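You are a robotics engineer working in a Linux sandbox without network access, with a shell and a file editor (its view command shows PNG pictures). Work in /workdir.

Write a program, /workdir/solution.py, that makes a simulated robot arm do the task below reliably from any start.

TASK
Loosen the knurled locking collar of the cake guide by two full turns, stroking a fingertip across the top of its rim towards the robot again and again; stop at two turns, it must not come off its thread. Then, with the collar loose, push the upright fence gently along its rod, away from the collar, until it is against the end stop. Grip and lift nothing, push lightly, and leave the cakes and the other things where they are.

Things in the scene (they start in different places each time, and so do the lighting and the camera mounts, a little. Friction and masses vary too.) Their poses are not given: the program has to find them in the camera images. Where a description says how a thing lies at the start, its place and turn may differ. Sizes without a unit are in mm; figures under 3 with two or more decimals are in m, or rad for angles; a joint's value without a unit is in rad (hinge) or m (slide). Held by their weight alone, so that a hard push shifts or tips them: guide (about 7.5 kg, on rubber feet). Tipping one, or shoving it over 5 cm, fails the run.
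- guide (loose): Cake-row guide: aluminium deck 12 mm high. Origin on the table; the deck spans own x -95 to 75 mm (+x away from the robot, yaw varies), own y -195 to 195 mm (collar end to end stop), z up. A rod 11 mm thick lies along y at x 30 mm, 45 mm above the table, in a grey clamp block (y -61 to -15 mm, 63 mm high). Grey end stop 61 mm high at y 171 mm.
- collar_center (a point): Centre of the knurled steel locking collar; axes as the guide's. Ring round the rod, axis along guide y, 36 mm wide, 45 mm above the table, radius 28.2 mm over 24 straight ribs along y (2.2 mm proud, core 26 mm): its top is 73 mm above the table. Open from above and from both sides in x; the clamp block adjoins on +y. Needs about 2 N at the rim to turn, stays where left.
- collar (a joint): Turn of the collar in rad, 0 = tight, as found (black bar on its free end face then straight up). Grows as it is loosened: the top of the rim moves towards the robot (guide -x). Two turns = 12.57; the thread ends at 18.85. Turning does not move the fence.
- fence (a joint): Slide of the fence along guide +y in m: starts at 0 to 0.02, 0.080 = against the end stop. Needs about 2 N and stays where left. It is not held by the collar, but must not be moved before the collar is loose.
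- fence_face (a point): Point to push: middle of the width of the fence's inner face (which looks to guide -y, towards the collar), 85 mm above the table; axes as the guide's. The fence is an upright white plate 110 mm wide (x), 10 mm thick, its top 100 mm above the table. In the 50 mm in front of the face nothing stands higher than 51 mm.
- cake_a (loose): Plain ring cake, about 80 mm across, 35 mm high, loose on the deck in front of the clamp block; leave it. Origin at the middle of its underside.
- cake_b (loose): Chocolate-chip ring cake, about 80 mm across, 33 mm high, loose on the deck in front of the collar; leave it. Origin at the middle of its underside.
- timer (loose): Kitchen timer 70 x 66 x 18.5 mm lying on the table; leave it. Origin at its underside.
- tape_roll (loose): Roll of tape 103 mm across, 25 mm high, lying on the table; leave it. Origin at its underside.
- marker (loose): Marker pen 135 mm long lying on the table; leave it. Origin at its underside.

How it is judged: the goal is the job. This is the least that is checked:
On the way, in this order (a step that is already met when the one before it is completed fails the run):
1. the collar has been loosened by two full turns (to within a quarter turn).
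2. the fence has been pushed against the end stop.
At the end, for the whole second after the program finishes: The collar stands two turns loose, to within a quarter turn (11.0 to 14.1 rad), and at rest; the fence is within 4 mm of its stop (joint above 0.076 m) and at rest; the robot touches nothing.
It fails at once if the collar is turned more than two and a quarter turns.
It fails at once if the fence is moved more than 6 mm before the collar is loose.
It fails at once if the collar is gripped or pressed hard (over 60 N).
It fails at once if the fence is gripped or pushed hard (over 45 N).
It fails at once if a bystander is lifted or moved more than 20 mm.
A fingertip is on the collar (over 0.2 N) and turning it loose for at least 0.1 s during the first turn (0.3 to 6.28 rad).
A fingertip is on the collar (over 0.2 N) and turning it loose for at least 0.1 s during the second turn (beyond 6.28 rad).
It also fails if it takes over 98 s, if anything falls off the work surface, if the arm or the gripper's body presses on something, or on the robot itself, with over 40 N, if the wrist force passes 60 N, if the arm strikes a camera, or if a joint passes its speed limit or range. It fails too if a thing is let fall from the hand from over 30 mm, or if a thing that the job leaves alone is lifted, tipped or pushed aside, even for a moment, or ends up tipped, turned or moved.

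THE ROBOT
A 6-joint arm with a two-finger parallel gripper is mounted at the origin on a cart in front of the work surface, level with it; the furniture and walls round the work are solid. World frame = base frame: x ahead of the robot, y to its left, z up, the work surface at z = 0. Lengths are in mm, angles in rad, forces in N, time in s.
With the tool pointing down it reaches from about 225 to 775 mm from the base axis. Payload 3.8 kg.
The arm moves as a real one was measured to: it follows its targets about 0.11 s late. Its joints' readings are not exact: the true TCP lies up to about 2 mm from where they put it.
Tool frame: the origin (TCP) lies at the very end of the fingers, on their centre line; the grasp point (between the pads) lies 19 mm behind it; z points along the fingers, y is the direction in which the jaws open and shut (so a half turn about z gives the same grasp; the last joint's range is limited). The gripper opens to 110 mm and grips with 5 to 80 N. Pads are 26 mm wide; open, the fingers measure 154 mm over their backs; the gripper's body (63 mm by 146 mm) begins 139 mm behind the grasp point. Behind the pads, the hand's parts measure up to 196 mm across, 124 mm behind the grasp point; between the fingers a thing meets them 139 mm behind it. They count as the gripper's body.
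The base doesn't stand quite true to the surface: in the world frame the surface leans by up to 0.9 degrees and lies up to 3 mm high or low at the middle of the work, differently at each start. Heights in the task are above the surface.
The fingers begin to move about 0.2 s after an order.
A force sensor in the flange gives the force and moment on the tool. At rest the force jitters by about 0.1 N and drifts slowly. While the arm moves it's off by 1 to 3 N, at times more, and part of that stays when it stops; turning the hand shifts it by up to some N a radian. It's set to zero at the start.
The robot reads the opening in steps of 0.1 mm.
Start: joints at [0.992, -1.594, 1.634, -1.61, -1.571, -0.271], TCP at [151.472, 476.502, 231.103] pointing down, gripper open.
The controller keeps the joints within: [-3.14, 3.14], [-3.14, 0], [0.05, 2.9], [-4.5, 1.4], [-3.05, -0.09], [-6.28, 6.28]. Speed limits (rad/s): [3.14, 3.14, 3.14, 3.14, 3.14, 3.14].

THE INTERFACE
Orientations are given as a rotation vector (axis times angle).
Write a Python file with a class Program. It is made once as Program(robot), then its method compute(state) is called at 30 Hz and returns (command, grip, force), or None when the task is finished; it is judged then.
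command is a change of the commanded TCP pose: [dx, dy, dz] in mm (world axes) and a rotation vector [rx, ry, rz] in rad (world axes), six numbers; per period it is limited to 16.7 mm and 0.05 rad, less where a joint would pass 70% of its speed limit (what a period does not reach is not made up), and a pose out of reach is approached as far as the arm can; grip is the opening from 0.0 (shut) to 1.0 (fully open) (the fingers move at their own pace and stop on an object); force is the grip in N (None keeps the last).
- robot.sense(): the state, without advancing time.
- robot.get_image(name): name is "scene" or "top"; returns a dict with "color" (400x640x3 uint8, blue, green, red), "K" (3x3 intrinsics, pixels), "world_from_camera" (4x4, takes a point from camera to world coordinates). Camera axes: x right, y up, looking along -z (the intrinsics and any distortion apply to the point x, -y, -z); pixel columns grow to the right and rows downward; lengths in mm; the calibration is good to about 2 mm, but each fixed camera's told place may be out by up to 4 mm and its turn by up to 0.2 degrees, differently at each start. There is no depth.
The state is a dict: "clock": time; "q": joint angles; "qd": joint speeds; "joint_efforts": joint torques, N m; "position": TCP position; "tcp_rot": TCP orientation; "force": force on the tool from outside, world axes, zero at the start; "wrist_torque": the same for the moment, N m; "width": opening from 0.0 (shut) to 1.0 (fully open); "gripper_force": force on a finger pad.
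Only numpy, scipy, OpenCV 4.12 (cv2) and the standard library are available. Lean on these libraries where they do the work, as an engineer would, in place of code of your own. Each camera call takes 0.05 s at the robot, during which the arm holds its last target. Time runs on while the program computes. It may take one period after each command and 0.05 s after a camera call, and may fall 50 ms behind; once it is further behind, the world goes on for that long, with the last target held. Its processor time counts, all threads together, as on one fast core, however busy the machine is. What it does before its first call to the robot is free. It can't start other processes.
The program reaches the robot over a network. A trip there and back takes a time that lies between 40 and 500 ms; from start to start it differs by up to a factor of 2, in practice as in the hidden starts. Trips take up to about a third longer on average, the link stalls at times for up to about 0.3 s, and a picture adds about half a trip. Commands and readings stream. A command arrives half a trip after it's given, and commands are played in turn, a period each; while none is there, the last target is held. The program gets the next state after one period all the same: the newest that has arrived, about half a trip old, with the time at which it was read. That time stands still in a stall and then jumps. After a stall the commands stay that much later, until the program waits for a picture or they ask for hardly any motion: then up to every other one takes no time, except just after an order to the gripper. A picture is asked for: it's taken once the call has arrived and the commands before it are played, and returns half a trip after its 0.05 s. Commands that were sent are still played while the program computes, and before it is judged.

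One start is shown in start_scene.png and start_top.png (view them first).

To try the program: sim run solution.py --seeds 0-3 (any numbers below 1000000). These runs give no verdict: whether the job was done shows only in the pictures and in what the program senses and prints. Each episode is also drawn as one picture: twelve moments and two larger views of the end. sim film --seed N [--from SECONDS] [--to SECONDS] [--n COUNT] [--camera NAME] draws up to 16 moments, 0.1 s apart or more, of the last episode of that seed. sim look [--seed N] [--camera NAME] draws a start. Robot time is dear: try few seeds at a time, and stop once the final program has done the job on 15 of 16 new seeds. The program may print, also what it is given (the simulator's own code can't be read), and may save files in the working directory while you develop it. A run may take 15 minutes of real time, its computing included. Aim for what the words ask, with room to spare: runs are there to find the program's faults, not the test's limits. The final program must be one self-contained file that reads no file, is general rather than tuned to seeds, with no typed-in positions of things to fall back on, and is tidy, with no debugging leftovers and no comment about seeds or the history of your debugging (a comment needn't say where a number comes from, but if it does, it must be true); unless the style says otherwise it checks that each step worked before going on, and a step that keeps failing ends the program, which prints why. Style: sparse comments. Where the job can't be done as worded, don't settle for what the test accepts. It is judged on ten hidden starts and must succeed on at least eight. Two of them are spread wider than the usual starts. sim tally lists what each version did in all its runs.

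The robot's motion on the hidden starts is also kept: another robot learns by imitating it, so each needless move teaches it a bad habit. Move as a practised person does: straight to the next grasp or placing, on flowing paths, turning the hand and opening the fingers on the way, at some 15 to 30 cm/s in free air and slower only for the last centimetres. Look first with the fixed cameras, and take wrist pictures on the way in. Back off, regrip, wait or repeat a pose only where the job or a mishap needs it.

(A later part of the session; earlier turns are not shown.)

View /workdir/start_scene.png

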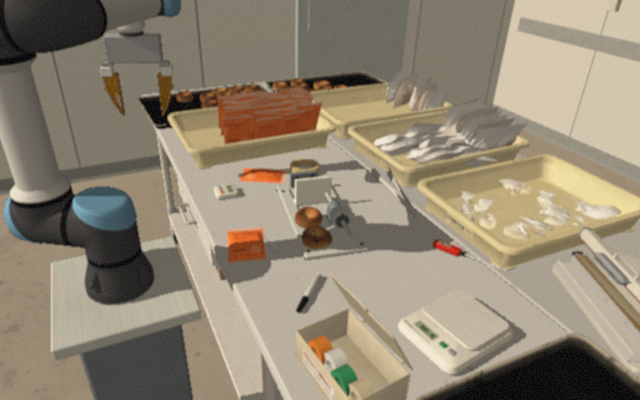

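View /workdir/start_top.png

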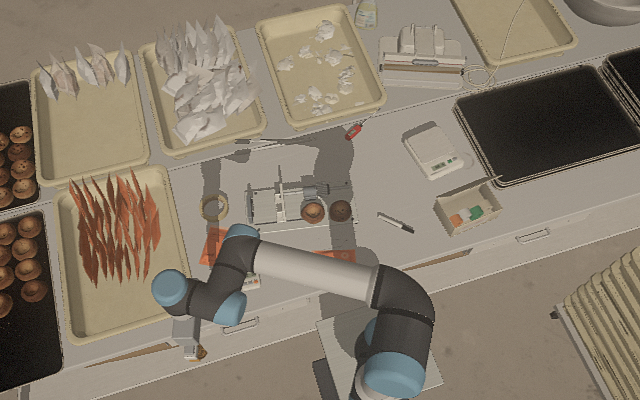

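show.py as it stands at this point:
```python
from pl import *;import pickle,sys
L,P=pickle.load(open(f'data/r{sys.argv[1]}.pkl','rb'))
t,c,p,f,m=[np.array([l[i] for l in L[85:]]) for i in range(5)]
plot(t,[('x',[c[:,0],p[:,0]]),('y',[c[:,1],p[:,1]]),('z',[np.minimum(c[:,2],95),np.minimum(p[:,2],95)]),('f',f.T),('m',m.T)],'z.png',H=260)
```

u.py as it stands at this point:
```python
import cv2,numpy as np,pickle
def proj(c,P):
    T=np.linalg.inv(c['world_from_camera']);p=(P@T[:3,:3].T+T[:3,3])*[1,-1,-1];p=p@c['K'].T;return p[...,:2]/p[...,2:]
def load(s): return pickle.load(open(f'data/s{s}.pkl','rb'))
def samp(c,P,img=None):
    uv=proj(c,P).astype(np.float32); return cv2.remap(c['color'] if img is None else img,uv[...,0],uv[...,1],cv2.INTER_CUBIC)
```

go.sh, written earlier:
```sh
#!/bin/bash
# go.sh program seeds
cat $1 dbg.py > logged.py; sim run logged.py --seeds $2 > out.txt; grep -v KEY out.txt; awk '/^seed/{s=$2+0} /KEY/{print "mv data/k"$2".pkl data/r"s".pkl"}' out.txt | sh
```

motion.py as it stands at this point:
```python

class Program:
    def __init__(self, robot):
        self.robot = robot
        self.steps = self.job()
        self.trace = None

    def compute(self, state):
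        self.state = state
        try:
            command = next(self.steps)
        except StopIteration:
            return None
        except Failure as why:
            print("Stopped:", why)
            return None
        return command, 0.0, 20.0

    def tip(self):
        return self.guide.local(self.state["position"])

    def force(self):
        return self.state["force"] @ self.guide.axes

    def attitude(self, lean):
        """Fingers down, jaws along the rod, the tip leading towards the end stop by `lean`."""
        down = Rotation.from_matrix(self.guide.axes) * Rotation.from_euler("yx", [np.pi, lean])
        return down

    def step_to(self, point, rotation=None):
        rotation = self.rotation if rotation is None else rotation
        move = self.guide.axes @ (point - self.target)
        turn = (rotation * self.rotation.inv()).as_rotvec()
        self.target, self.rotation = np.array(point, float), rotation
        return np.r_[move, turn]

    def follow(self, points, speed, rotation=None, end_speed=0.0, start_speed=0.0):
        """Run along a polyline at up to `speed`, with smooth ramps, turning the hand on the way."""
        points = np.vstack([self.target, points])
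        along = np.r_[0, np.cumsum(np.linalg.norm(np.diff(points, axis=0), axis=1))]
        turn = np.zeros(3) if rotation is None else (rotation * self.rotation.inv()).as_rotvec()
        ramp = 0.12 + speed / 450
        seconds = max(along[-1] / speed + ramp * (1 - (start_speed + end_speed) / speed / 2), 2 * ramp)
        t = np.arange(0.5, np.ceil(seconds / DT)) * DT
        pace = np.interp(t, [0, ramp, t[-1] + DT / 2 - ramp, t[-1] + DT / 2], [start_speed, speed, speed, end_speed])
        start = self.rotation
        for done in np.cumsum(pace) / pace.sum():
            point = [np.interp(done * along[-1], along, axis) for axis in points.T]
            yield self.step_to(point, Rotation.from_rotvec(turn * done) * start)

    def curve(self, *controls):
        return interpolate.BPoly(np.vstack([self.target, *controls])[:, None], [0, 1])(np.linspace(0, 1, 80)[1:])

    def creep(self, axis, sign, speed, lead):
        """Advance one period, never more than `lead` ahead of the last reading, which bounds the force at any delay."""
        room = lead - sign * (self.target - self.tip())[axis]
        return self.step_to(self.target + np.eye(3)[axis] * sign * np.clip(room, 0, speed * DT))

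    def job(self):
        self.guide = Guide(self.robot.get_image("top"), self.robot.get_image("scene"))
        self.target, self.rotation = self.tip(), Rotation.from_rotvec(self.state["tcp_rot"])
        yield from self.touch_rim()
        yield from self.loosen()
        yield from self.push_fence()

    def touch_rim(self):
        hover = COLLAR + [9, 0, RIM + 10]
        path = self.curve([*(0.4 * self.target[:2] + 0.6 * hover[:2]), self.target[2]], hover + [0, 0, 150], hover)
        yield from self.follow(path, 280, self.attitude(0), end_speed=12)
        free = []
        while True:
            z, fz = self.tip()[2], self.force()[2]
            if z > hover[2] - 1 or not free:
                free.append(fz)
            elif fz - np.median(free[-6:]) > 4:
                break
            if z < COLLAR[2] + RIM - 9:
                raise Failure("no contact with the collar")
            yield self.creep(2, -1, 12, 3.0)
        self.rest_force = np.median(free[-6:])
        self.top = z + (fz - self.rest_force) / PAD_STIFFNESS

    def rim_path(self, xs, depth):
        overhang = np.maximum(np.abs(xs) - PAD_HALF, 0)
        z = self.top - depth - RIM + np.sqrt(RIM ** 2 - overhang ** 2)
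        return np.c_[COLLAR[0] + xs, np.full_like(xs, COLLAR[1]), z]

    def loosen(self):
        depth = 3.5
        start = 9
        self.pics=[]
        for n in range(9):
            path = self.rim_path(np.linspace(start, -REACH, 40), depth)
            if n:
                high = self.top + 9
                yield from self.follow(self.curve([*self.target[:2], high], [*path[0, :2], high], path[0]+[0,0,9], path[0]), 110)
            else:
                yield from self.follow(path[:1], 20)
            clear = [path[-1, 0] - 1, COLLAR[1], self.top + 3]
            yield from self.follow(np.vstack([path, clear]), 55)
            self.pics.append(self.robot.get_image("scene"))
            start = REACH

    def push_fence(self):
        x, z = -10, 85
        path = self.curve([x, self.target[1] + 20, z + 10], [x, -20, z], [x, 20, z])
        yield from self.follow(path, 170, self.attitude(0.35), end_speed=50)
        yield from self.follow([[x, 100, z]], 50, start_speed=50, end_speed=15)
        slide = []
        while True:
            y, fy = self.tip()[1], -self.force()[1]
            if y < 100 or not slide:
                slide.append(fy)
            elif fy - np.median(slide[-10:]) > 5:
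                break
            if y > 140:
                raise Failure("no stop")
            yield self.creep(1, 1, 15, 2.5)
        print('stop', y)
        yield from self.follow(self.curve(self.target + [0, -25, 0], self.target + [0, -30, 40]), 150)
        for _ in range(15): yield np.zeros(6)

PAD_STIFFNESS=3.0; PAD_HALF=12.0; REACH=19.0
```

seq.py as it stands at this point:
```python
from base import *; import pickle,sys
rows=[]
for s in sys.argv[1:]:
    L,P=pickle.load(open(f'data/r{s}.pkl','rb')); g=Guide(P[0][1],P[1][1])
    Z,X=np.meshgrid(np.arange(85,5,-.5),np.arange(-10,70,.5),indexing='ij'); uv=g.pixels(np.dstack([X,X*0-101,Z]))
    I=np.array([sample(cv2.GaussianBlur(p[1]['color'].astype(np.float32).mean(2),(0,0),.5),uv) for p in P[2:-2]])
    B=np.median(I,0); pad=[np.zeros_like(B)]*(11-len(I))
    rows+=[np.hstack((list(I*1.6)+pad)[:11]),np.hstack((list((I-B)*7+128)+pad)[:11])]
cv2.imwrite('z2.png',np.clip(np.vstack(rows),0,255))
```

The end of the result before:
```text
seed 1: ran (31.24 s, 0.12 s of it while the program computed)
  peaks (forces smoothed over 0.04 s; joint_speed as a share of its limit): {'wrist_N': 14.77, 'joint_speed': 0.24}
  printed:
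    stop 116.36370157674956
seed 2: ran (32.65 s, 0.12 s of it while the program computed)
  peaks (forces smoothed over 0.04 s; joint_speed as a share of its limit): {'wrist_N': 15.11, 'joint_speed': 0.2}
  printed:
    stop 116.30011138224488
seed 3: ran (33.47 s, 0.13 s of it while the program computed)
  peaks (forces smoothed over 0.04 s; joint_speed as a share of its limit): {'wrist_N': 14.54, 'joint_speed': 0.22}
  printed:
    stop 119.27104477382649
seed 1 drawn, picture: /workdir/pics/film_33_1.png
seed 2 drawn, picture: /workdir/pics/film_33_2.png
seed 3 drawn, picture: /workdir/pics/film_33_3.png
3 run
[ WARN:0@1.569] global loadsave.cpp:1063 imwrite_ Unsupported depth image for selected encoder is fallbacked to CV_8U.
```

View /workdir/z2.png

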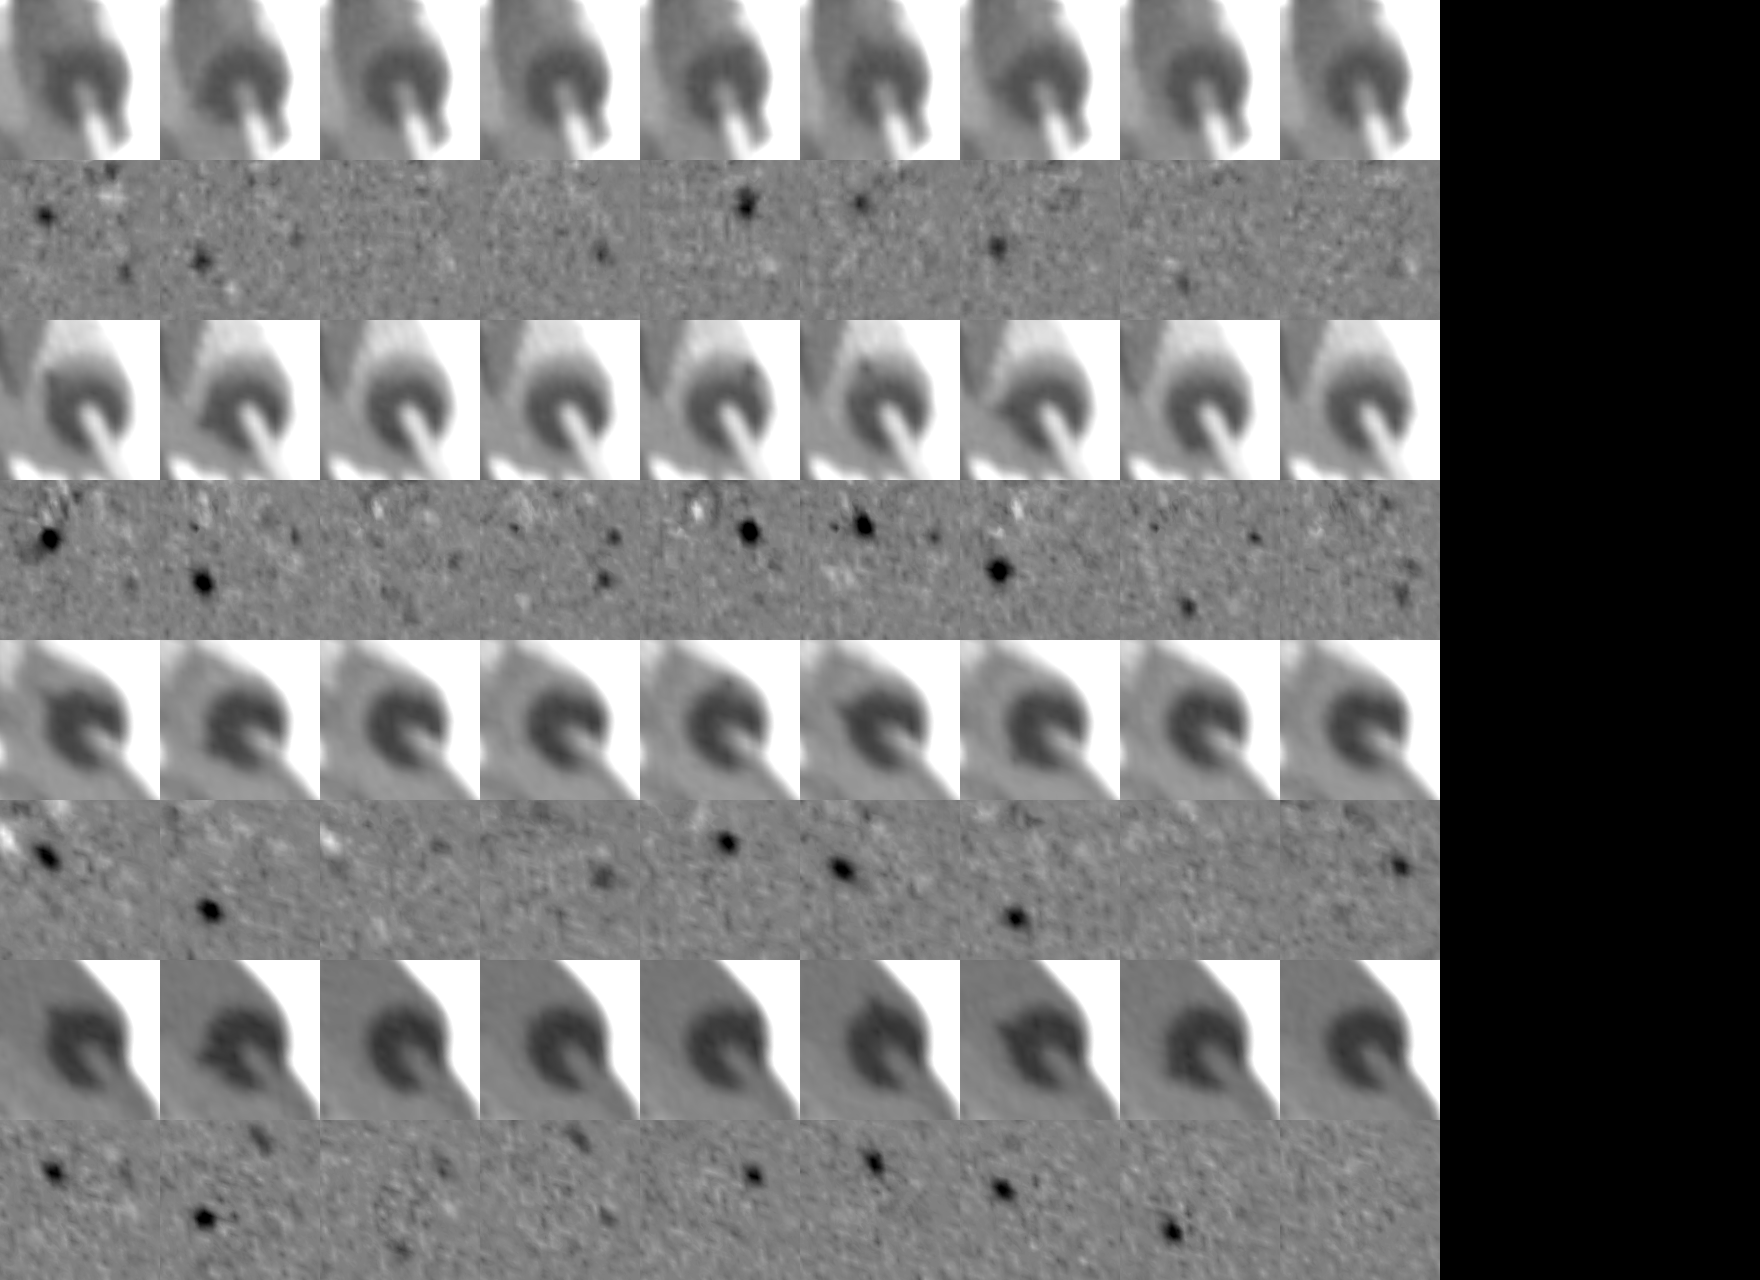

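```bash
cd /workdir; cat > solution.py <<'E'
"""Loosen the cake guide's collar by two turns with fingertip strokes, then push its fence to the end stop."""
import cv2
import numpy as np
from scipy import interpolate, ndimage, optimize
from scipy.spatial.transform import Rotation

DT = 1 / 30

# The guide's shape, in its own frame (mm).
SCREWS = np.array([[-83, -178.5, 13], [63, -178.5, 13], [-83, 151.5, 13], [63, 151.5, 13]])
COLLAR = np.array([30.0, -80.0, 45.0])
RIM = 28.2
END_FACE = np.array([30.0, -101.0, 45.0])
BAR_RADIUS = 21.5
FENCE_X, FENCE_Z = -10.0, 85.0
TIP_AT_STOP = 117.0

TWO_TURNS = 4 * np.pi
PAD_HALF = 12.0
PAD_STIFFNESS = 3.0  # N/mm
PRESS = 11.0
REACH = 19.0  # a full stroke runs this far to either side of the collar's top
MAX_STROKES = 20
FORCE_LIMIT = 35.0


class Failure(Exception):
    pass


def project(cam, points):
    T = np.linalg.inv(cam["world_from_camera"])
    p = ((points @ T[:3, :3].T + T[:3, 3]) * [1, -1, -1]) @ cam["K"].T
    return p[..., :2] / p[..., 2:]


def sample(image, uv):
    uv = uv.astype(np.float32)
    return cv2.remap(image, uv[..., 0], uv[..., 1], cv2.INTER_LINEAR)


def grey(cam):
    return cam["color"].mean(2, dtype=np.float32)


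def dark_spots(cam):
    """Smaller eigenvalue of the Hessian: high on small dark dots, low on lines and shadow edges."""
    image = np.log(grey(cam) + 10)
    a, b, d = (ndimage.gaussian_filter(image, 1.1, order=o) for o in ((2, 0), (1, 1), (0, 2)))
    return np.maximum((a + d) / 2 - np.hypot((a - d) / 2, b), 0)


def search_guide(top, spots):
    """Best (score, x, y, yaw) for the four deck screws with the two cakes between them."""
    step = 2.5
    X, Y = np.meshgrid(np.arange(150, 1000, step), np.arange(-550, 550, step), indexing="ij")

    def plan_view(image, z):
        return sample(image, project(top, np.dstack([X, Y, np.full_like(X, z)])))

    b, g, r = cv2.split(top["color"].astype(np.float32))
    cake = cv2.blur(plan_view(np.float32((r > 1.2 * g) & (r > 1.6 * b) & (r < 210)), 35), (13, 13))
    screw = np.sqrt(cv2.dilate(np.clip(plan_view(spots, 13) / 0.15, 0, 1), np.ones((3, 3))))
    maps = [screw] * 4 + [cake] * 2 + [-cake] * 2
    places = np.vstack([SCREWS, [[-48, -42, 0], [-48, -135, 0], [30, -60, 0], [-48, 100, 0]]])
    best = (-np.inf,)
    for yaw in np.radians(np.arange(-60, 61)):
        cells = np.rint(Rotation.from_euler("z", yaw).apply(places)[:, :2] / step).astype(int)
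        score = sum(np.roll(m, -c, (0, 1)) for m, c in zip(maps, cells))
        i = np.unravel_index(score.argmax(), score.shape)
        best = max(best, (score[i], X[i], Y[i], yaw))
    return best


def snap_to_spots(spots, expected, reach):
    """Shift the expected pattern as a whole onto the spots, then centre each; also says which were seen."""
    shifts = np.mgrid[-reach:reach + 0.1:0.5, -reach:reach + 0.1:0.5].reshape(2, -1).T
    score = np.sqrt(sample(spots, shifts[:, None] + expected)).sum(1)
    found, strength = [], []
    for u, v in np.rint(expected + shifts[score.argmax()]).astype(int):
        dv, du = np.unravel_index(spots[v - 1:v + 2, u - 1:u + 2].argmax(), (3, 3))
        u, v = u + du - 2, v + dv - 2
        patch = spots[v:v + 3, u:u + 3]
        found.append(np.add((u, v), ndimage.center_of_mass(patch ** 2 + 1e-9)[::-1]))
        strength.append(patch.max())
    return np.array(found), np.array(strength) > 0.025


class Guide:
    """The guide's pose, fitted to its screws in both cameras along with each camera's aiming error."""

    def __init__(self, top, scene):
        spots = dark_spots(top)
        score, x, y, yaw = search_guide(top, spots)
        if score < 4.3:
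            raise Failure("the guide was not found in the top picture")
        guess = np.r_[x, y, 0, 0, 0, yaw, np.zeros(4)]
        self.set_pose(guess)
        top_uv, top_seen = snap_to_spots(spots, project(top, self.world(SCREWS)), 1)
        scene_uv, scene_seen = snap_to_spots(dark_spots(scene), project(scene, self.world(SCREWS[:3])), 6)
        if top_seen.sum() < 3 or not scene_seen.any():
            raise Failure("too few of the guide's screws are visible")

        def residuals(p):
            self.set_pose(p)
            screws = self.world(SCREWS)
            return np.r_[(project(top, screws) + p[6:8] - top_uv)[top_seen].ravel() / 0.3,
                         (project(scene, screws[:3]) + p[8:] - scene_uv)[scene_seen].ravel() / 0.3,
                         p[2] / 2.2, p[3:5] / 0.007, p[6:] / 1.25]

        fit = optimize.least_squares(residuals, guess, loss="huber", f_scale=2.5, x_scale="jac")
        self.set_pose(fit.x)
        self.scene, self.scene_shift = scene, fit.x[8:]

    def set_pose(self, p):
        self.origin = p[:3].copy()
        self.axes = Rotation.from_euler("zxy", p[[5, 3, 4]]).as_matrix()

    def world(self, points):
        return points @ self.axes.T + self.origin

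    def local(self, points):
        return (points - self.origin) @ self.axes

    def scene_pixels(self, points):
        return project(self.scene, self.world(points)) + self.scene_shift


class TurnCounter:
    """Bayes filter for the collar's angle, from the stroke lengths and sightings of the black bar.

    All pictures are taken with the hand in one place, so the bar is what is darker than in the others.
    """

    BINS = 128
    GAINS = np.arange(0.5, 1.16, 0.025)  # rim travel per fingertip travel

    def __init__(self, guide):
        self.bin = 2 * np.pi / self.BINS
        self.angles = np.arange(3 * self.BINS) * self.bin
        a = self.angles[:self.BINS]
        spokes = np.c_[-np.sin(a), np.zeros_like(a), np.cos(a)]
        radii = BAR_RADIUS + np.array([-1.5, 0, 1.5])
        self.uv = guide.scene_pixels(END_FACE + radii[:, None, None] * spokes)
        self.in_view = np.cos(a - 0.7) > 0.1  # hub and rod hide the rest
        self.rings, self.lengths = [], []
        self.angle, self.spread, self.gain, self.last_turn, self.unseen = 0.0, 0.0, 0.92, 0.0, 0

    def add(self, length, picture):
        self.lengths.append(length)
        self.rings.append(sample(cv2.GaussianBlur(grey(picture), (0, 0), 0.8), self.uv).mean(0))
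        darkness = self.darkness()
        belief = np.outer(np.exp(-0.5 * ((self.GAINS - 0.92) / 0.08) ** 2) + 0.01, self.angles == 0)
        for stroke, dark in zip(self.lengths, darkness):
            evidence = np.clip(dark - 3, np.where(self.in_view, -2, -0.2), np.where(self.in_view, 25, 3))
            belief = self.advance(belief, stroke / RIM) * np.tile(np.exp(1.5 * evidence), 3)
            belief /= belief.sum()
        weights = belief.sum(0)
        angle = weights @ self.angles
        self.last_turn, self.angle = angle - self.angle, angle
        self.spread = np.sqrt(weights @ (self.angles - angle) ** 2)
        self.gain = belief.sum(1) @ self.GAINS
        seen = darkness.max(1) > 4.5
        self.unseen = int(np.argmax(np.r_[seen[::-1], True]))

    def darkness(self):
        """Per picture and angle, how much darker than in the other pictures, in units of the noise."""
        rings = np.array(self.rings)
        if len(rings) < 2:
            return np.zeros_like(rings)
        dark = np.array([np.median(np.delete(rings, i, 0), 0) - ring for i, ring in enumerate(rings)])
        dark -= np.median(dark, 1, keepdims=True)
        return dark / max(1.48 * np.median(np.abs(dark)), 0.3)

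    def advance(self, belief, rolled):
        turn = self.angles[:self.BINS // 2]
        slip = (turn <= rolled) / np.sum(turn <= rolled)
        rows = []
        for gain, row in zip(self.GAINS, belief):
            roll = np.exp(-0.5 * ((turn - gain * rolled) / 0.1) ** 2)
            rows.append(np.convolve(row, 0.98 * roll / roll.sum() + 0.02 * slip)[:len(row)])
        return np.array(rows)


class Program:
    """Each step of the job is a generator of commands; positions are in the guide's frame."""

    def __init__(self, robot):
        self.robot = robot
        self.steps = self.job()

    def compute(self, state):
        self.state = state
        try:
            if np.linalg.norm(state["force"]) > FORCE_LIMIT:
                raise Failure("the hand met an unexpectedly large force")
            return next(self.steps), 0.0, 20.0
        except StopIteration:
            return None
        except Failure as why:
            print("Stopped:", why)
            return None

    def job(self):
        self.guide = self.find_guide()
        self.target, self.rotation = self.tip(), Rotation.from_rotvec(self.state["tcp_rot"])
        top, rest_force = yield from self.touch_rim()
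        yield from self.loosen(top, rest_force)
        yield from self.push_fence()

    def find_guide(self):
        for tries_left in (2, 1, 0):
            try:
                return Guide(self.robot.get_image("top"), self.robot.get_image("scene"))
            except Failure:
                if not tries_left:
                    raise

    def touch_rim(self):
        """Come down on the collar; returns the height of its top and the force reading in free air."""
        hover = COLLAR + [9, 0, RIM + 9]
        over = [*(0.4 * self.target[:2] + 0.6 * hover[:2]), self.target[2]]
        yield from self.follow(self.curve(over, hover + [0, 0, 150], hover), 280, self.attitude(0), end_speed=12)
        free = []
        while True:
            z, push = self.tip()[2], self.force()[2]
            if z > hover[2] - 2 or not free:
                free.append(push)
            rest = np.median(free[-8:])
            if z < hover[2] - 2 and push - rest > 4:
                return z + (push - rest) / PAD_STIFFNESS, rest
            if z < COLLAR[2] + RIM - 9:
                raise Failure("the fingertip did not meet the collar")
            yield self.creep(2, -1, speed=12, lead=3)

    def loosen(self, top, rest_force):
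        counter = TurnCounter(self.guide)
        press, depth = PRESS, PRESS / PAD_STIFFNESS + 0.5
        length = self.target[0] - COLLAR[0] + REACH
        for count in range(MAX_STROKES):
            pressed = yield from self.stroke(length, top, depth, swing_back=count > 0)
            counter.add(length, self.robot.get_image("scene"))
            left = TWO_TURNS - counter.angle
            if counter.unseen > 5:
                raise Failure("the collar's bar is not seen to move")
            if left < 0.3:
                if abs(left) + 2 * counter.spread > np.pi / 2:
                    raise Failure(f"cannot confirm two turns: {counter.angle:.1f} +- {counter.spread:.1f} rad")
                print(f"Collar loosened by {counter.angle:.2f} +- {counter.spread:.2f} rad in {count + 1} strokes.")
                return
            if counter.last_turn < 0.5 * length / RIM:
                press = min(press + 3, 20)
            if pressed:
                shortfall = press - (np.median(pressed) - rest_force)
                depth = np.clip(depth + 0.6 * shortfall / PAD_STIFFNESS, 2, 8)
            travel = left * RIM / counter.gain
            strokes = max(np.ceil(travel / (2 * REACH) - 0.15), 1)
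            length = np.clip(travel / strokes, 10, 2 * REACH)
        raise Failure(f"the collar keeps slipping: {counter.angle:.1f} rad after {MAX_STROKES} strokes")

    def stroke(self, length, top, depth, swing_back):
        """Draw the pad over the rim towards the robot and lift off; returns the forces read on top."""
        x = np.linspace(length - REACH, -REACH, 40)
        overhang = np.maximum(np.abs(x) - PAD_HALF, 0)
        z = top - depth - RIM + np.sqrt(RIM ** 2 - overhang ** 2)
        path = np.c_[COLLAR[0] + x, np.full_like(x, COLLAR[1]), z]
        if swing_back:
            high = top + 9
            arc = self.curve([*self.target[:2], high], [*path[0, :2], high], path[0] + [0, 0, 10], path[0])
            yield from self.follow(arc, 120)
        pressed = []
        clear = [path[-1, 0] - 1, COLLAR[1], top + 3]
        for command in self.follow(np.vstack([path, clear]), 55):
            tip = self.tip()
            if abs(tip[0] - COLLAR[0]) < 8 and tip[2] < top - depth / 3:
                pressed.append(self.force()[2])
            yield command
        return pressed

    def push_fence(self):
        x, z = FENCE_X, FENCE_Z
        near_stop = TIP_AT_STOP - 13
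        path = self.curve([x, self.target[1] + 20, z + 10], [x, -20, z], [x, 20, z])
        yield from self.follow(path, 170, self.attitude(0.35), end_speed=50)
        yield from self.follow([[x, near_stop, z]], 50, start_speed=50, end_speed=15)
        sliding = []
        while True:
            y = self.tip()[1]
            load = np.array([-self.force()[1], -(self.state["wrist_torque"] @ self.guide.axes)[0]])
            if y < near_stop or not sliding:
                sliding.append(load)
            elif np.all(load - np.median(sliding[-10:], 0) > [3.5, 1.0]):
                break
            if y > TIP_AT_STOP + 15:
                raise Failure("the end stop was not felt")
            yield self.creep(1, 1, speed=15, lead=2)
        yield from self.follow(self.curve(self.target + [0, -25, 0], self.target + [0, -30, 30]), 150)
        if y < TIP_AT_STOP - 10:
            raise Failure("the fence stuck short of the end stop")
        print(f"Fence against the end stop, felt {y - TIP_AT_STOP:+.1f} mm from where it was expected.")

    def tip(self):
        return self.guide.local(self.state["position"])

    def force(self):
        return self.state["force"] @ self.guide.axes

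    def attitude(self, lean):
        """Fingers down, jaws along the rod, the tip leading towards the end stop by `lean`."""
        return Rotation.from_matrix(self.guide.axes) * Rotation.from_euler("yx", [np.pi, lean])

    def curve(self, *controls):
        bezier = interpolate.BPoly(np.vstack([self.target, *controls])[:, None], [0, 1])
        return bezier(np.linspace(0, 1, 80)[1:])

    def follow(self, points, speed, rotation=None, start_speed=0.0, end_speed=0.0):
        """Run along a polyline with speed ramps, turning the hand on the way."""
        points = np.vstack([self.target, points])
        along = np.r_[0, np.cumsum(np.linalg.norm(np.diff(points, axis=0), axis=1))]
        start = self.rotation
        turn = np.zeros(3) if rotation is None else (rotation * start.inv()).as_rotvec()
        ramp = 0.12 + speed / 450
        cruise = along[-1] / speed - ramp * (1 + (start_speed + end_speed) / (2 * speed))
        total = np.ceil((2 * ramp + max(cruise, 0)) / DT) * DT
        pace = np.interp(np.arange(DT / 2, total, DT), [0, ramp, total - ramp, total],
                         [start_speed, speed, speed, end_speed])
        for done in np.cumsum(pace) / pace.sum():
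            point = np.array([np.interp(done * along[-1], along, axis) for axis in points.T])
            yield self.step_to(point, Rotation.from_rotvec(turn * done) * start)

    def creep(self, axis, sign, speed, lead):
        """One slow step, never more than `lead` ahead of the last reading: that bounds the force at any delay."""
        room = lead - sign * (self.target - self.tip())[axis]
        return self.step_to(self.target + np.eye(3)[axis] * sign * np.clip(room, 0, speed * DT), self.rotation)

    def step_to(self, point, rotation):
        command = np.r_[self.guide.axes @ (point - self.target), (rotation * self.rotation.inv()).as_rotvec()]
        self.target, self.rotation = point, rotation
        return command
E
cat > t2.py <<'E'
from solution import *; import pickle,sys,time
np.set_printoptions(precision=1,suppress=True,linewidth=200)
for s in sys.argv[1:]:
    L,P=pickle.load(open(f'data/r{s}.pkl','rb')); g=Guide(P[0][1],P[1][1]); c=TurnCounter(g); o=[]
    for i,p in enumerate(P[2:-2]):
        t=time.time();c.add(38 if i else 28,p[1]);t=time.time()-t; o.append('%.2f±%.2f'%(c.angle,c.spread))
    d=c.darkness(); print(s,*o,'gain %.2f'%c.gain,'%.3f'%t); print('   z',d.max(1),'at',d.argmax(1)*c.bin)
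E
python3 t2.py 7 1 2 3
```

```text
7 0.90±0.15 2.18±0.13 3.30±0.19 4.44±0.08 5.63±0.05 6.79±0.05 8.01±0.06 9.13±0.12 10.28±0.18 gain 0.88 0.014
   z [ 9.8  8.5  1.5  6.2 11.7  8.   8.4  4.3  2.6] at [0.9 2.  1.1 4.4 5.6 0.5 1.7 2.8 4. ]
1 0.90±0.15 2.11±0.06 3.32±0.16 4.48±0.22 5.55±0.02 6.73±0.04 8.09±0.04 9.17±0.08 10.34±0.16 gain 0.88 0.014
   z [13.5 16.   2.5  4.7 17.9 15.7 16.9  5.2  2.9] at [0.9 2.1 3.3 4.3 5.5 0.4 1.8 2.8 4.1]
2 0.90±0.15 2.29±0.09 3.54±0.21 4.77±0.12 6.12±0.05 7.54±0.05 8.85±0.11 10.15±0.19 11.37±0.11 gain 0.96 0.014
   z [12.  13.3  2.2  5.7 10.4 12.3 10.7  1.6  8.1] at [0.9 2.4 5.4 4.8 6.1 1.3 2.6 5.3 5.1]
3 0.90±0.15 2.04±0.06 3.22±0.16 4.40±0.21 5.43±0.11 6.47±0.05 7.56±0.03 8.69±0.11 9.81±0.19 gain 0.84 0.014
   z [11.2 14.1  3.7  3.5 10.9 11.5 14.  13.4  1.4] at [0.8 2.1 3.1 4.4 5.4 0.2 1.3 2.4 5. ]
```

```bash
cd /workdir; ./go.sh solution.py 11,19,23,20; python3 seq.py 11 19 23 20 2>/dev/null; python3 show.py 23
```

View /workdir/z2.png

View /workdir/z.png

```text
seed 11: ran (39.02 s, 0.12 s of it while the program computed)
  peaks (forces smoothed over 0.04 s; joint_speed as a share of its limit): {'wrist_N': 15.15, 'joint_speed': 0.25}
  printed:
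    Collar loosened by 12.56 +- 0.04 rad in 13 strokes.
    Fence against the end stop, felt +2.9 mm from where it was expected.
seed 19: ran (35.71 s, 0.12 s of it while the program computed)
  peaks (forces smoothed over 0.04 s; joint_speed as a share of its limit): {'wrist_N': 18.12, 'joint_speed': 0.21}
  printed:
    Collar loosened by 12.52 +- 0.04 rad in 12 strokes.
    Fence against the end stop, felt +0.5 mm from where it was expected.
seed 23: ran (34.59 s, 0.11 s of it while the program computed)
  peaks (forces smoothed over 0.04 s; joint_speed as a share of its limit): {'wrist_N': 12.67, 'joint_speed': 0.19}
  printed:
    Collar loosened by 12.48 +- 0.06 rad in 11 strokes.
    Fence against the end stop, felt +2.7 mm from where it was expected.
seed 20: ran (35.31 s, 0.12 s of it while the program computed)
  peaks (forces smoothed over 0.04 s; joint_speed as a share of its limit): {'wrist_N': 12.97, 'joint_speed': 0.2}
  printed:
    Collar loosened by 12.47 +- 0.02 rad in 11 strokes.
    Fence against the end stop, felt +2.1 mm from where it was expected.
seed 11 drawn, picture: /workdir/pics/film_37_11.png
seed 19 drawn, picture: /workdir/pics/film_37_19.png
seed 20 drawn, picture: /workdir/pics/film_37_20.png
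seed 23 drawn, picture: /workdir/pics/film_37_23.png
4 run
```

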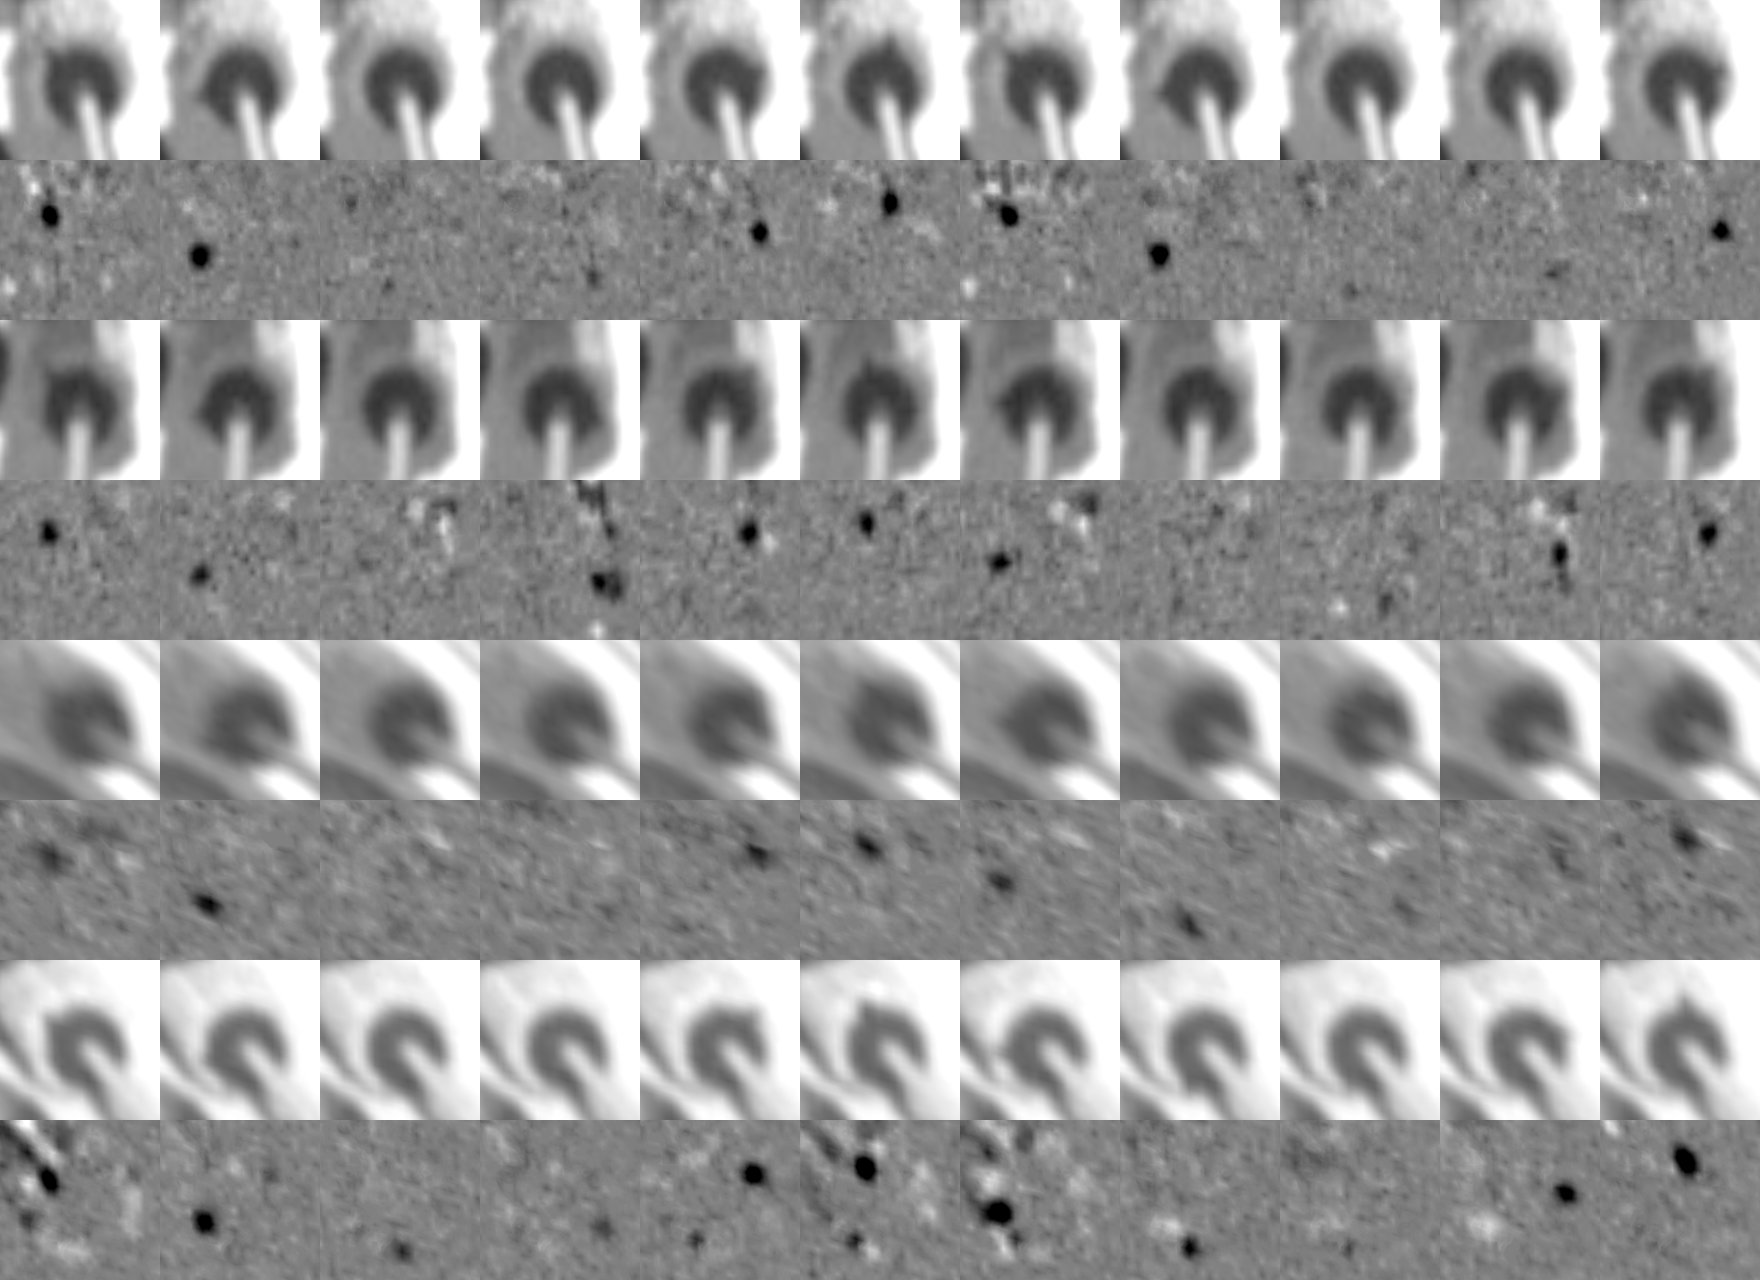

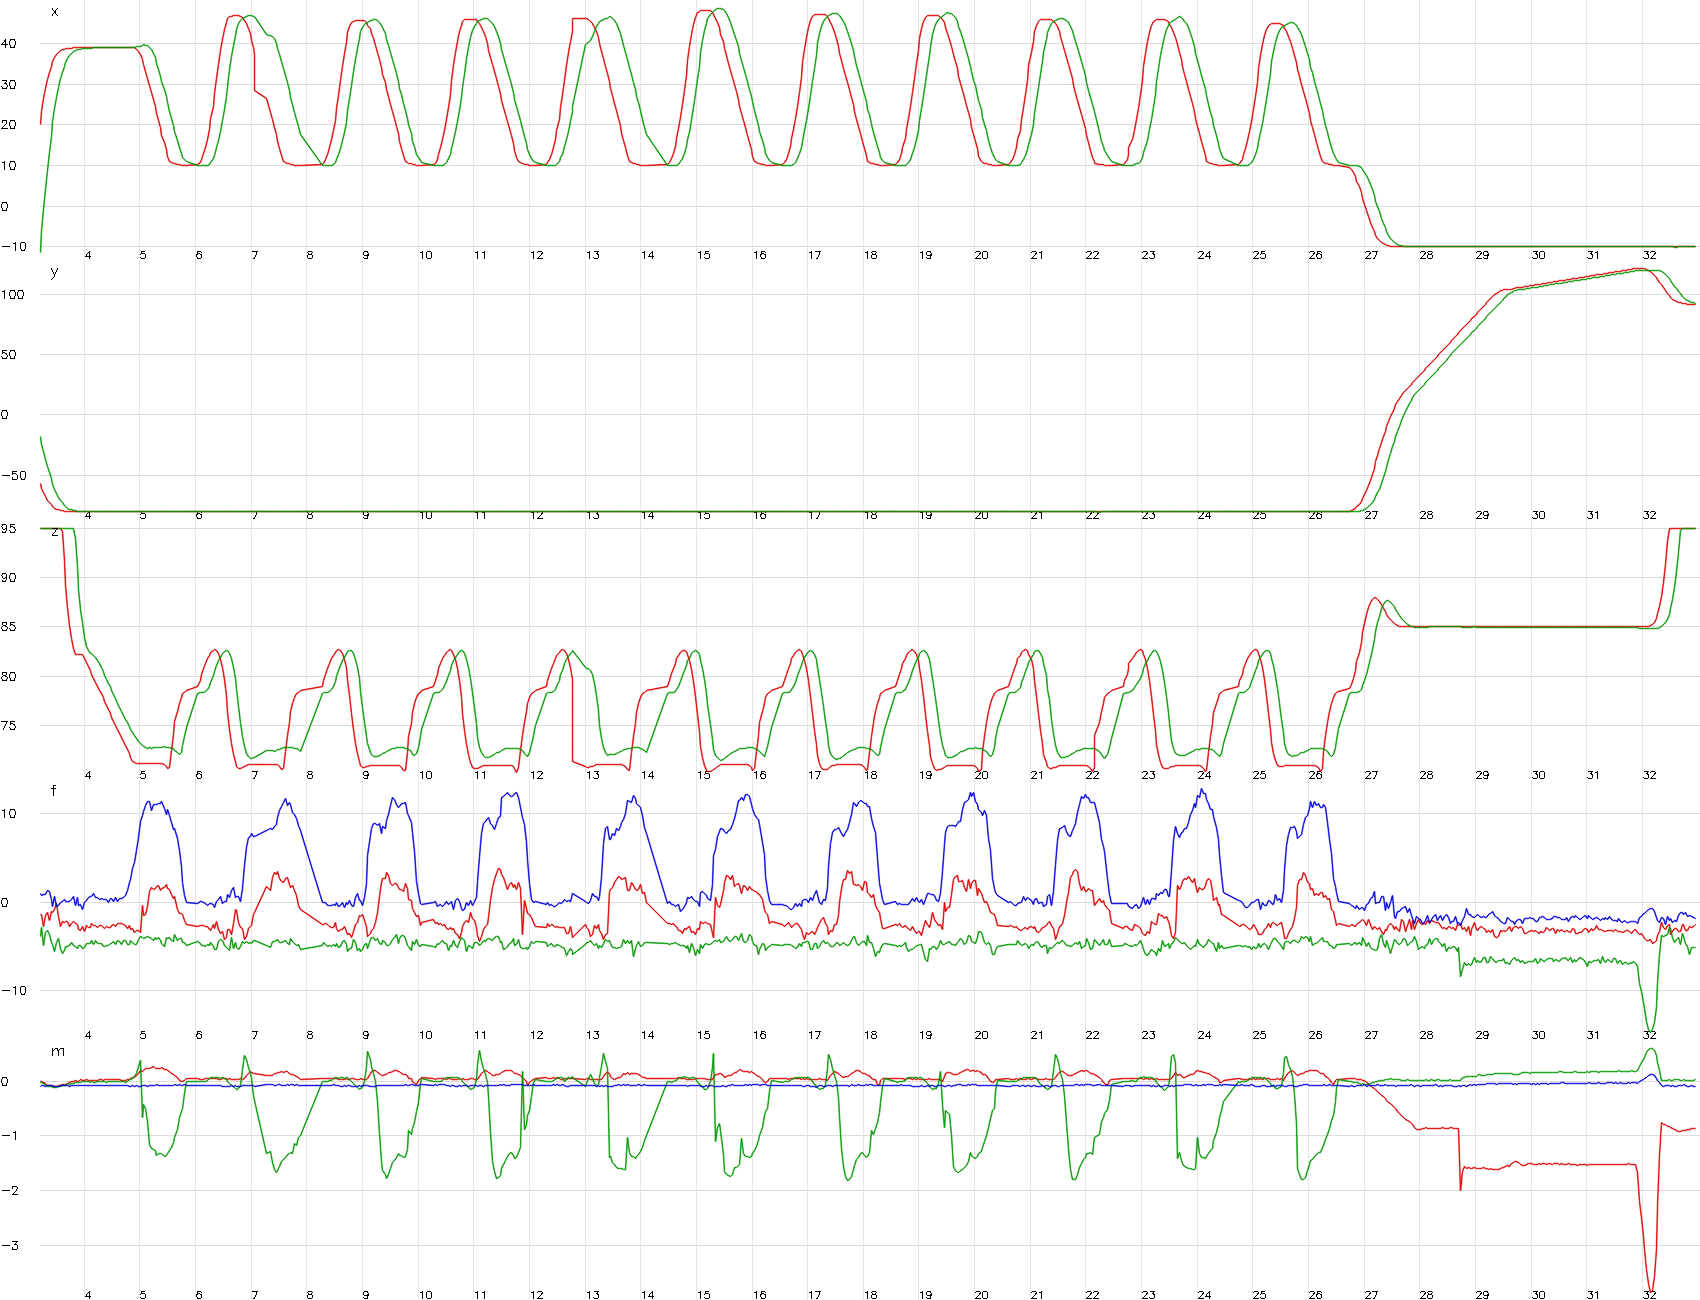

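```bash
cd /workdir; python3 show.py 11; python3 t2.py 23 19
```

View /workdir/z.png

View /workdir/pics/film_37_19.png

```text
23 0.90±0.15 2.19±0.15 3.39±0.22 4.60±0.28 5.43±0.14 6.67±0.08 7.87±0.07 9.12±0.07 10.31±0.16 11.49±0.14 12.50±0.07 gain 0.87 0.016
   z [6.  9.4 2.6 1.3 7.9 7.9 6.9 6.5 3.4 4.5 7.6] at [0.9 2.2 5.  4.1 5.4 0.4 1.6 2.9 4.1 5.2 6.2]
19 0.90±0.15 1.94±0.05 3.12±0.16 4.24±0.10 5.55±0.04 6.62±0.04 7.91±0.05 9.08±0.12 10.09±0.15 11.19±0.12 11.84±0.02 12.53±0.06 gain 0.84 0.017
   z [11.2  9.   2.4 10.9 12.5 11.3 11.5  2.8  4.6 10.2 11.9  8.7] at [0.8 2.  1.6 4.2 5.5 0.3 1.6 5.9 3.7 4.9 5.5 6.2]
```

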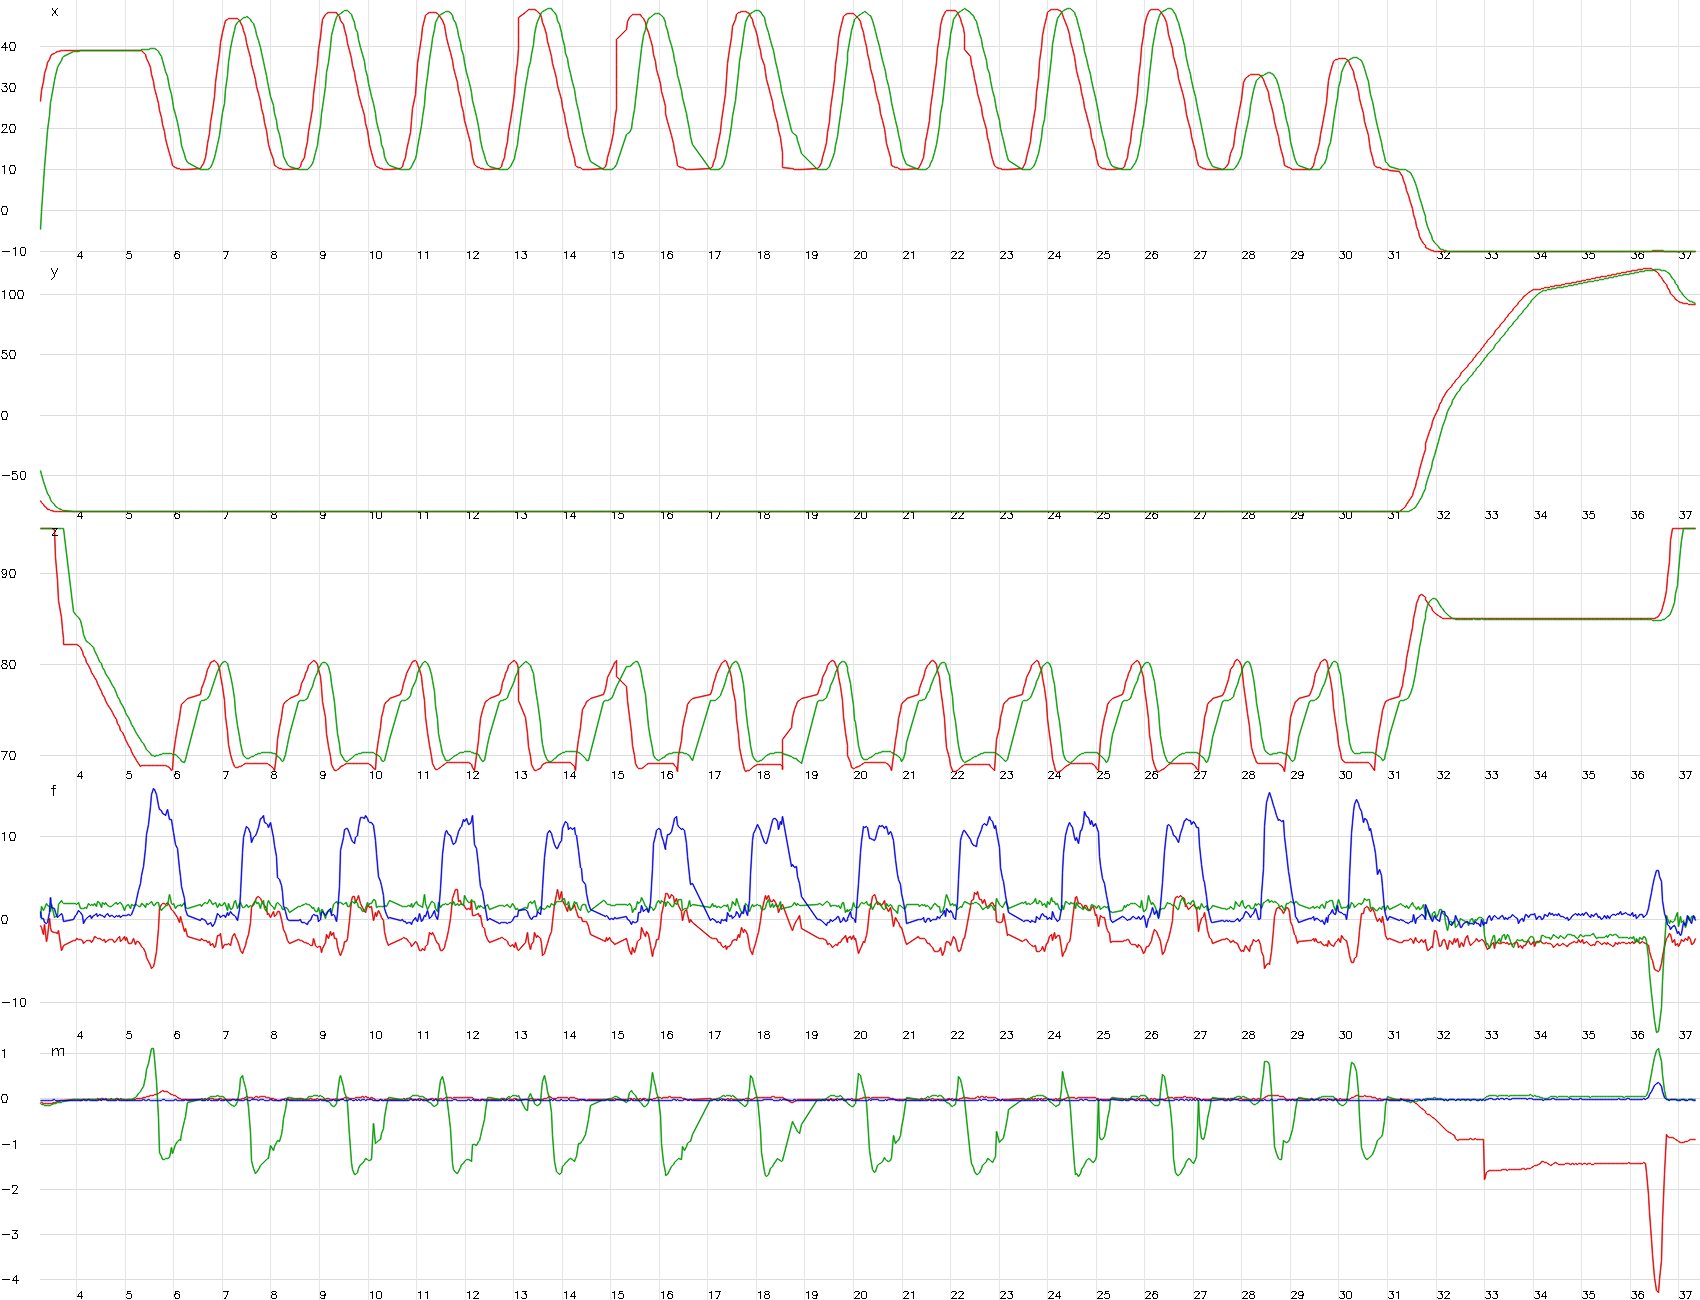

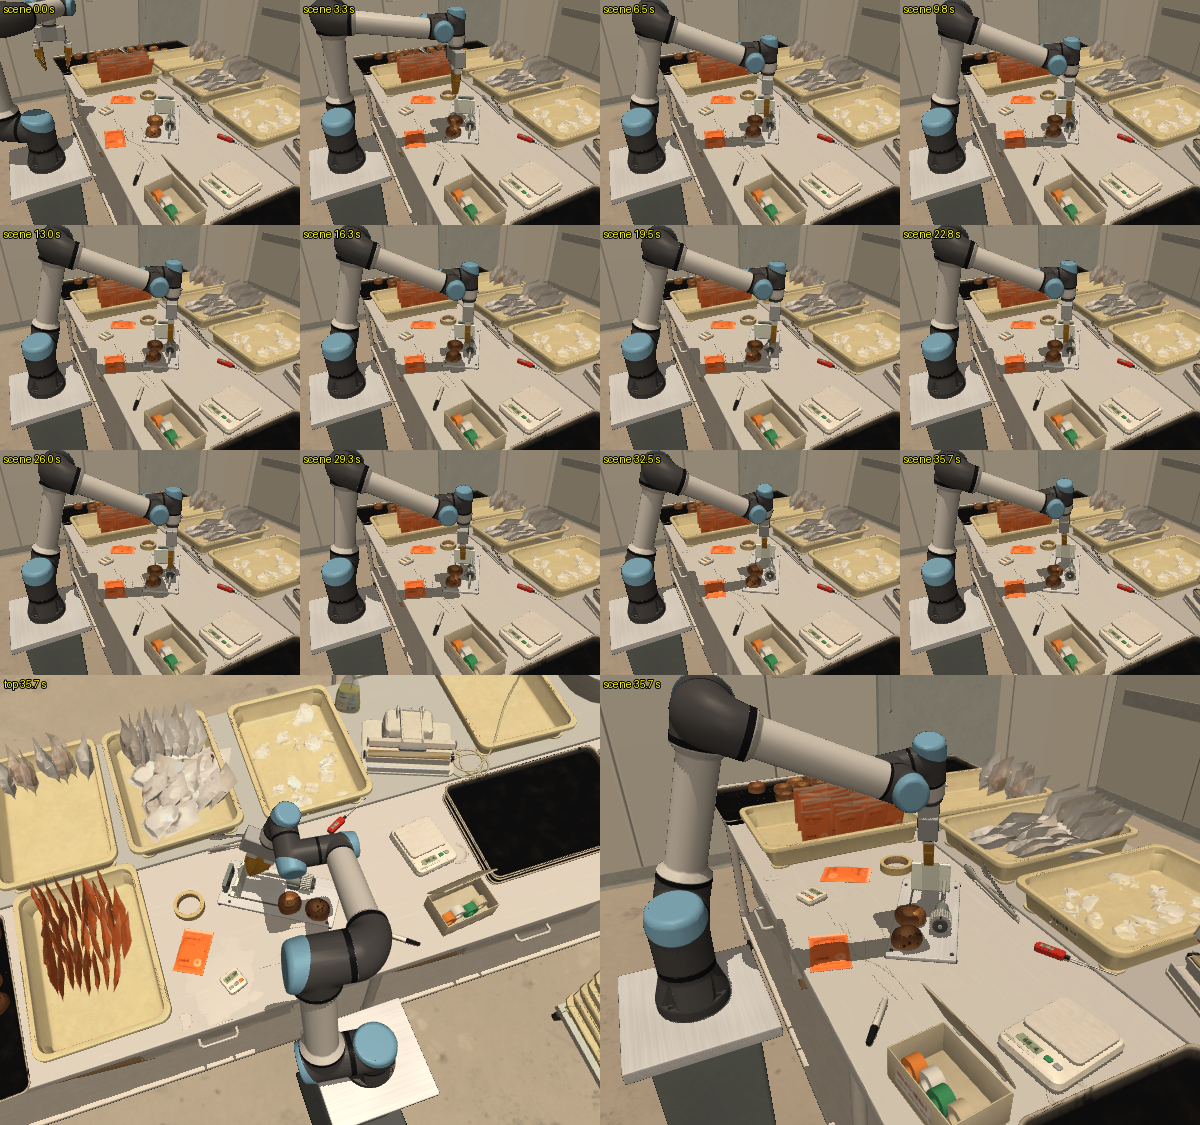

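```bash
cd /workdir; cat > t3.py <<'E'
from solution import *; from u import load; import copy
for hide in ([2],[0],[1],[2,3],[0,2]):
    out=[];sc=[]
    for s in range(24):
        d=load(s); g=Guide(d['top'],d['scene']); t=copy.deepcopy(d['top'])
        for u,v in project(t,g.world(SCREWS[hide])): cv2.circle(t['color'],(int(u),int(v)),7,(120,110,90),-1)
        sc.append(search_guide(t,dark_spots(t))[0])
        try: h=Guide(t,d['scene']); out.append('%.1f'%np.linalg.norm(h.world(COLLAR)-g.world(COLLAR)))
        except Failure as e: out.append('F')
    print(hide,*out,'score %.2f-%.2f'%(min(sc),max(sc)))
E
python3 t3.py
```

```text
[2] 0.2 0.2 0.3 0.2 0.9 0.3 0.2 0.8 0.3 0.4 0.6 0.3 0.2 0.2 0.7 0.2 1.0 0.4 0.3 0.4 0.6 0.1 7.7 0.2 score 4.45-5.20
[0] 0.1 0.3 0.4 0.7 0.6 0.2 0.3 0.7 0.6 0.2 0.2 1.0 0.2 0.1 0.3 0.2 0.8 0.3 0.1 0.4 0.4 0.2 0.3 0.1 score 4.47-5.02
[1] F 0.4 0.4 0.4 0.2 0.9 0.3 20.1 0.3 5.3 0.2 0.2 1.1 0.0 0.4 0.2 0.7 0.5 0.1 0.2 0.4 0.2 6.4 0.2 score 4.49-5.19
[2, 3] F 6.2 F 8.2 8.1 11.2 F 11.6 2.5 F F F F F 13.9 F 11.4 F 5.5 F F F 7.9 7.4 score 3.74-5.04
[0, 2] 21.5 F F F F F F F F F F F F F F F F F F F F F F F score 3.65-4.30
```

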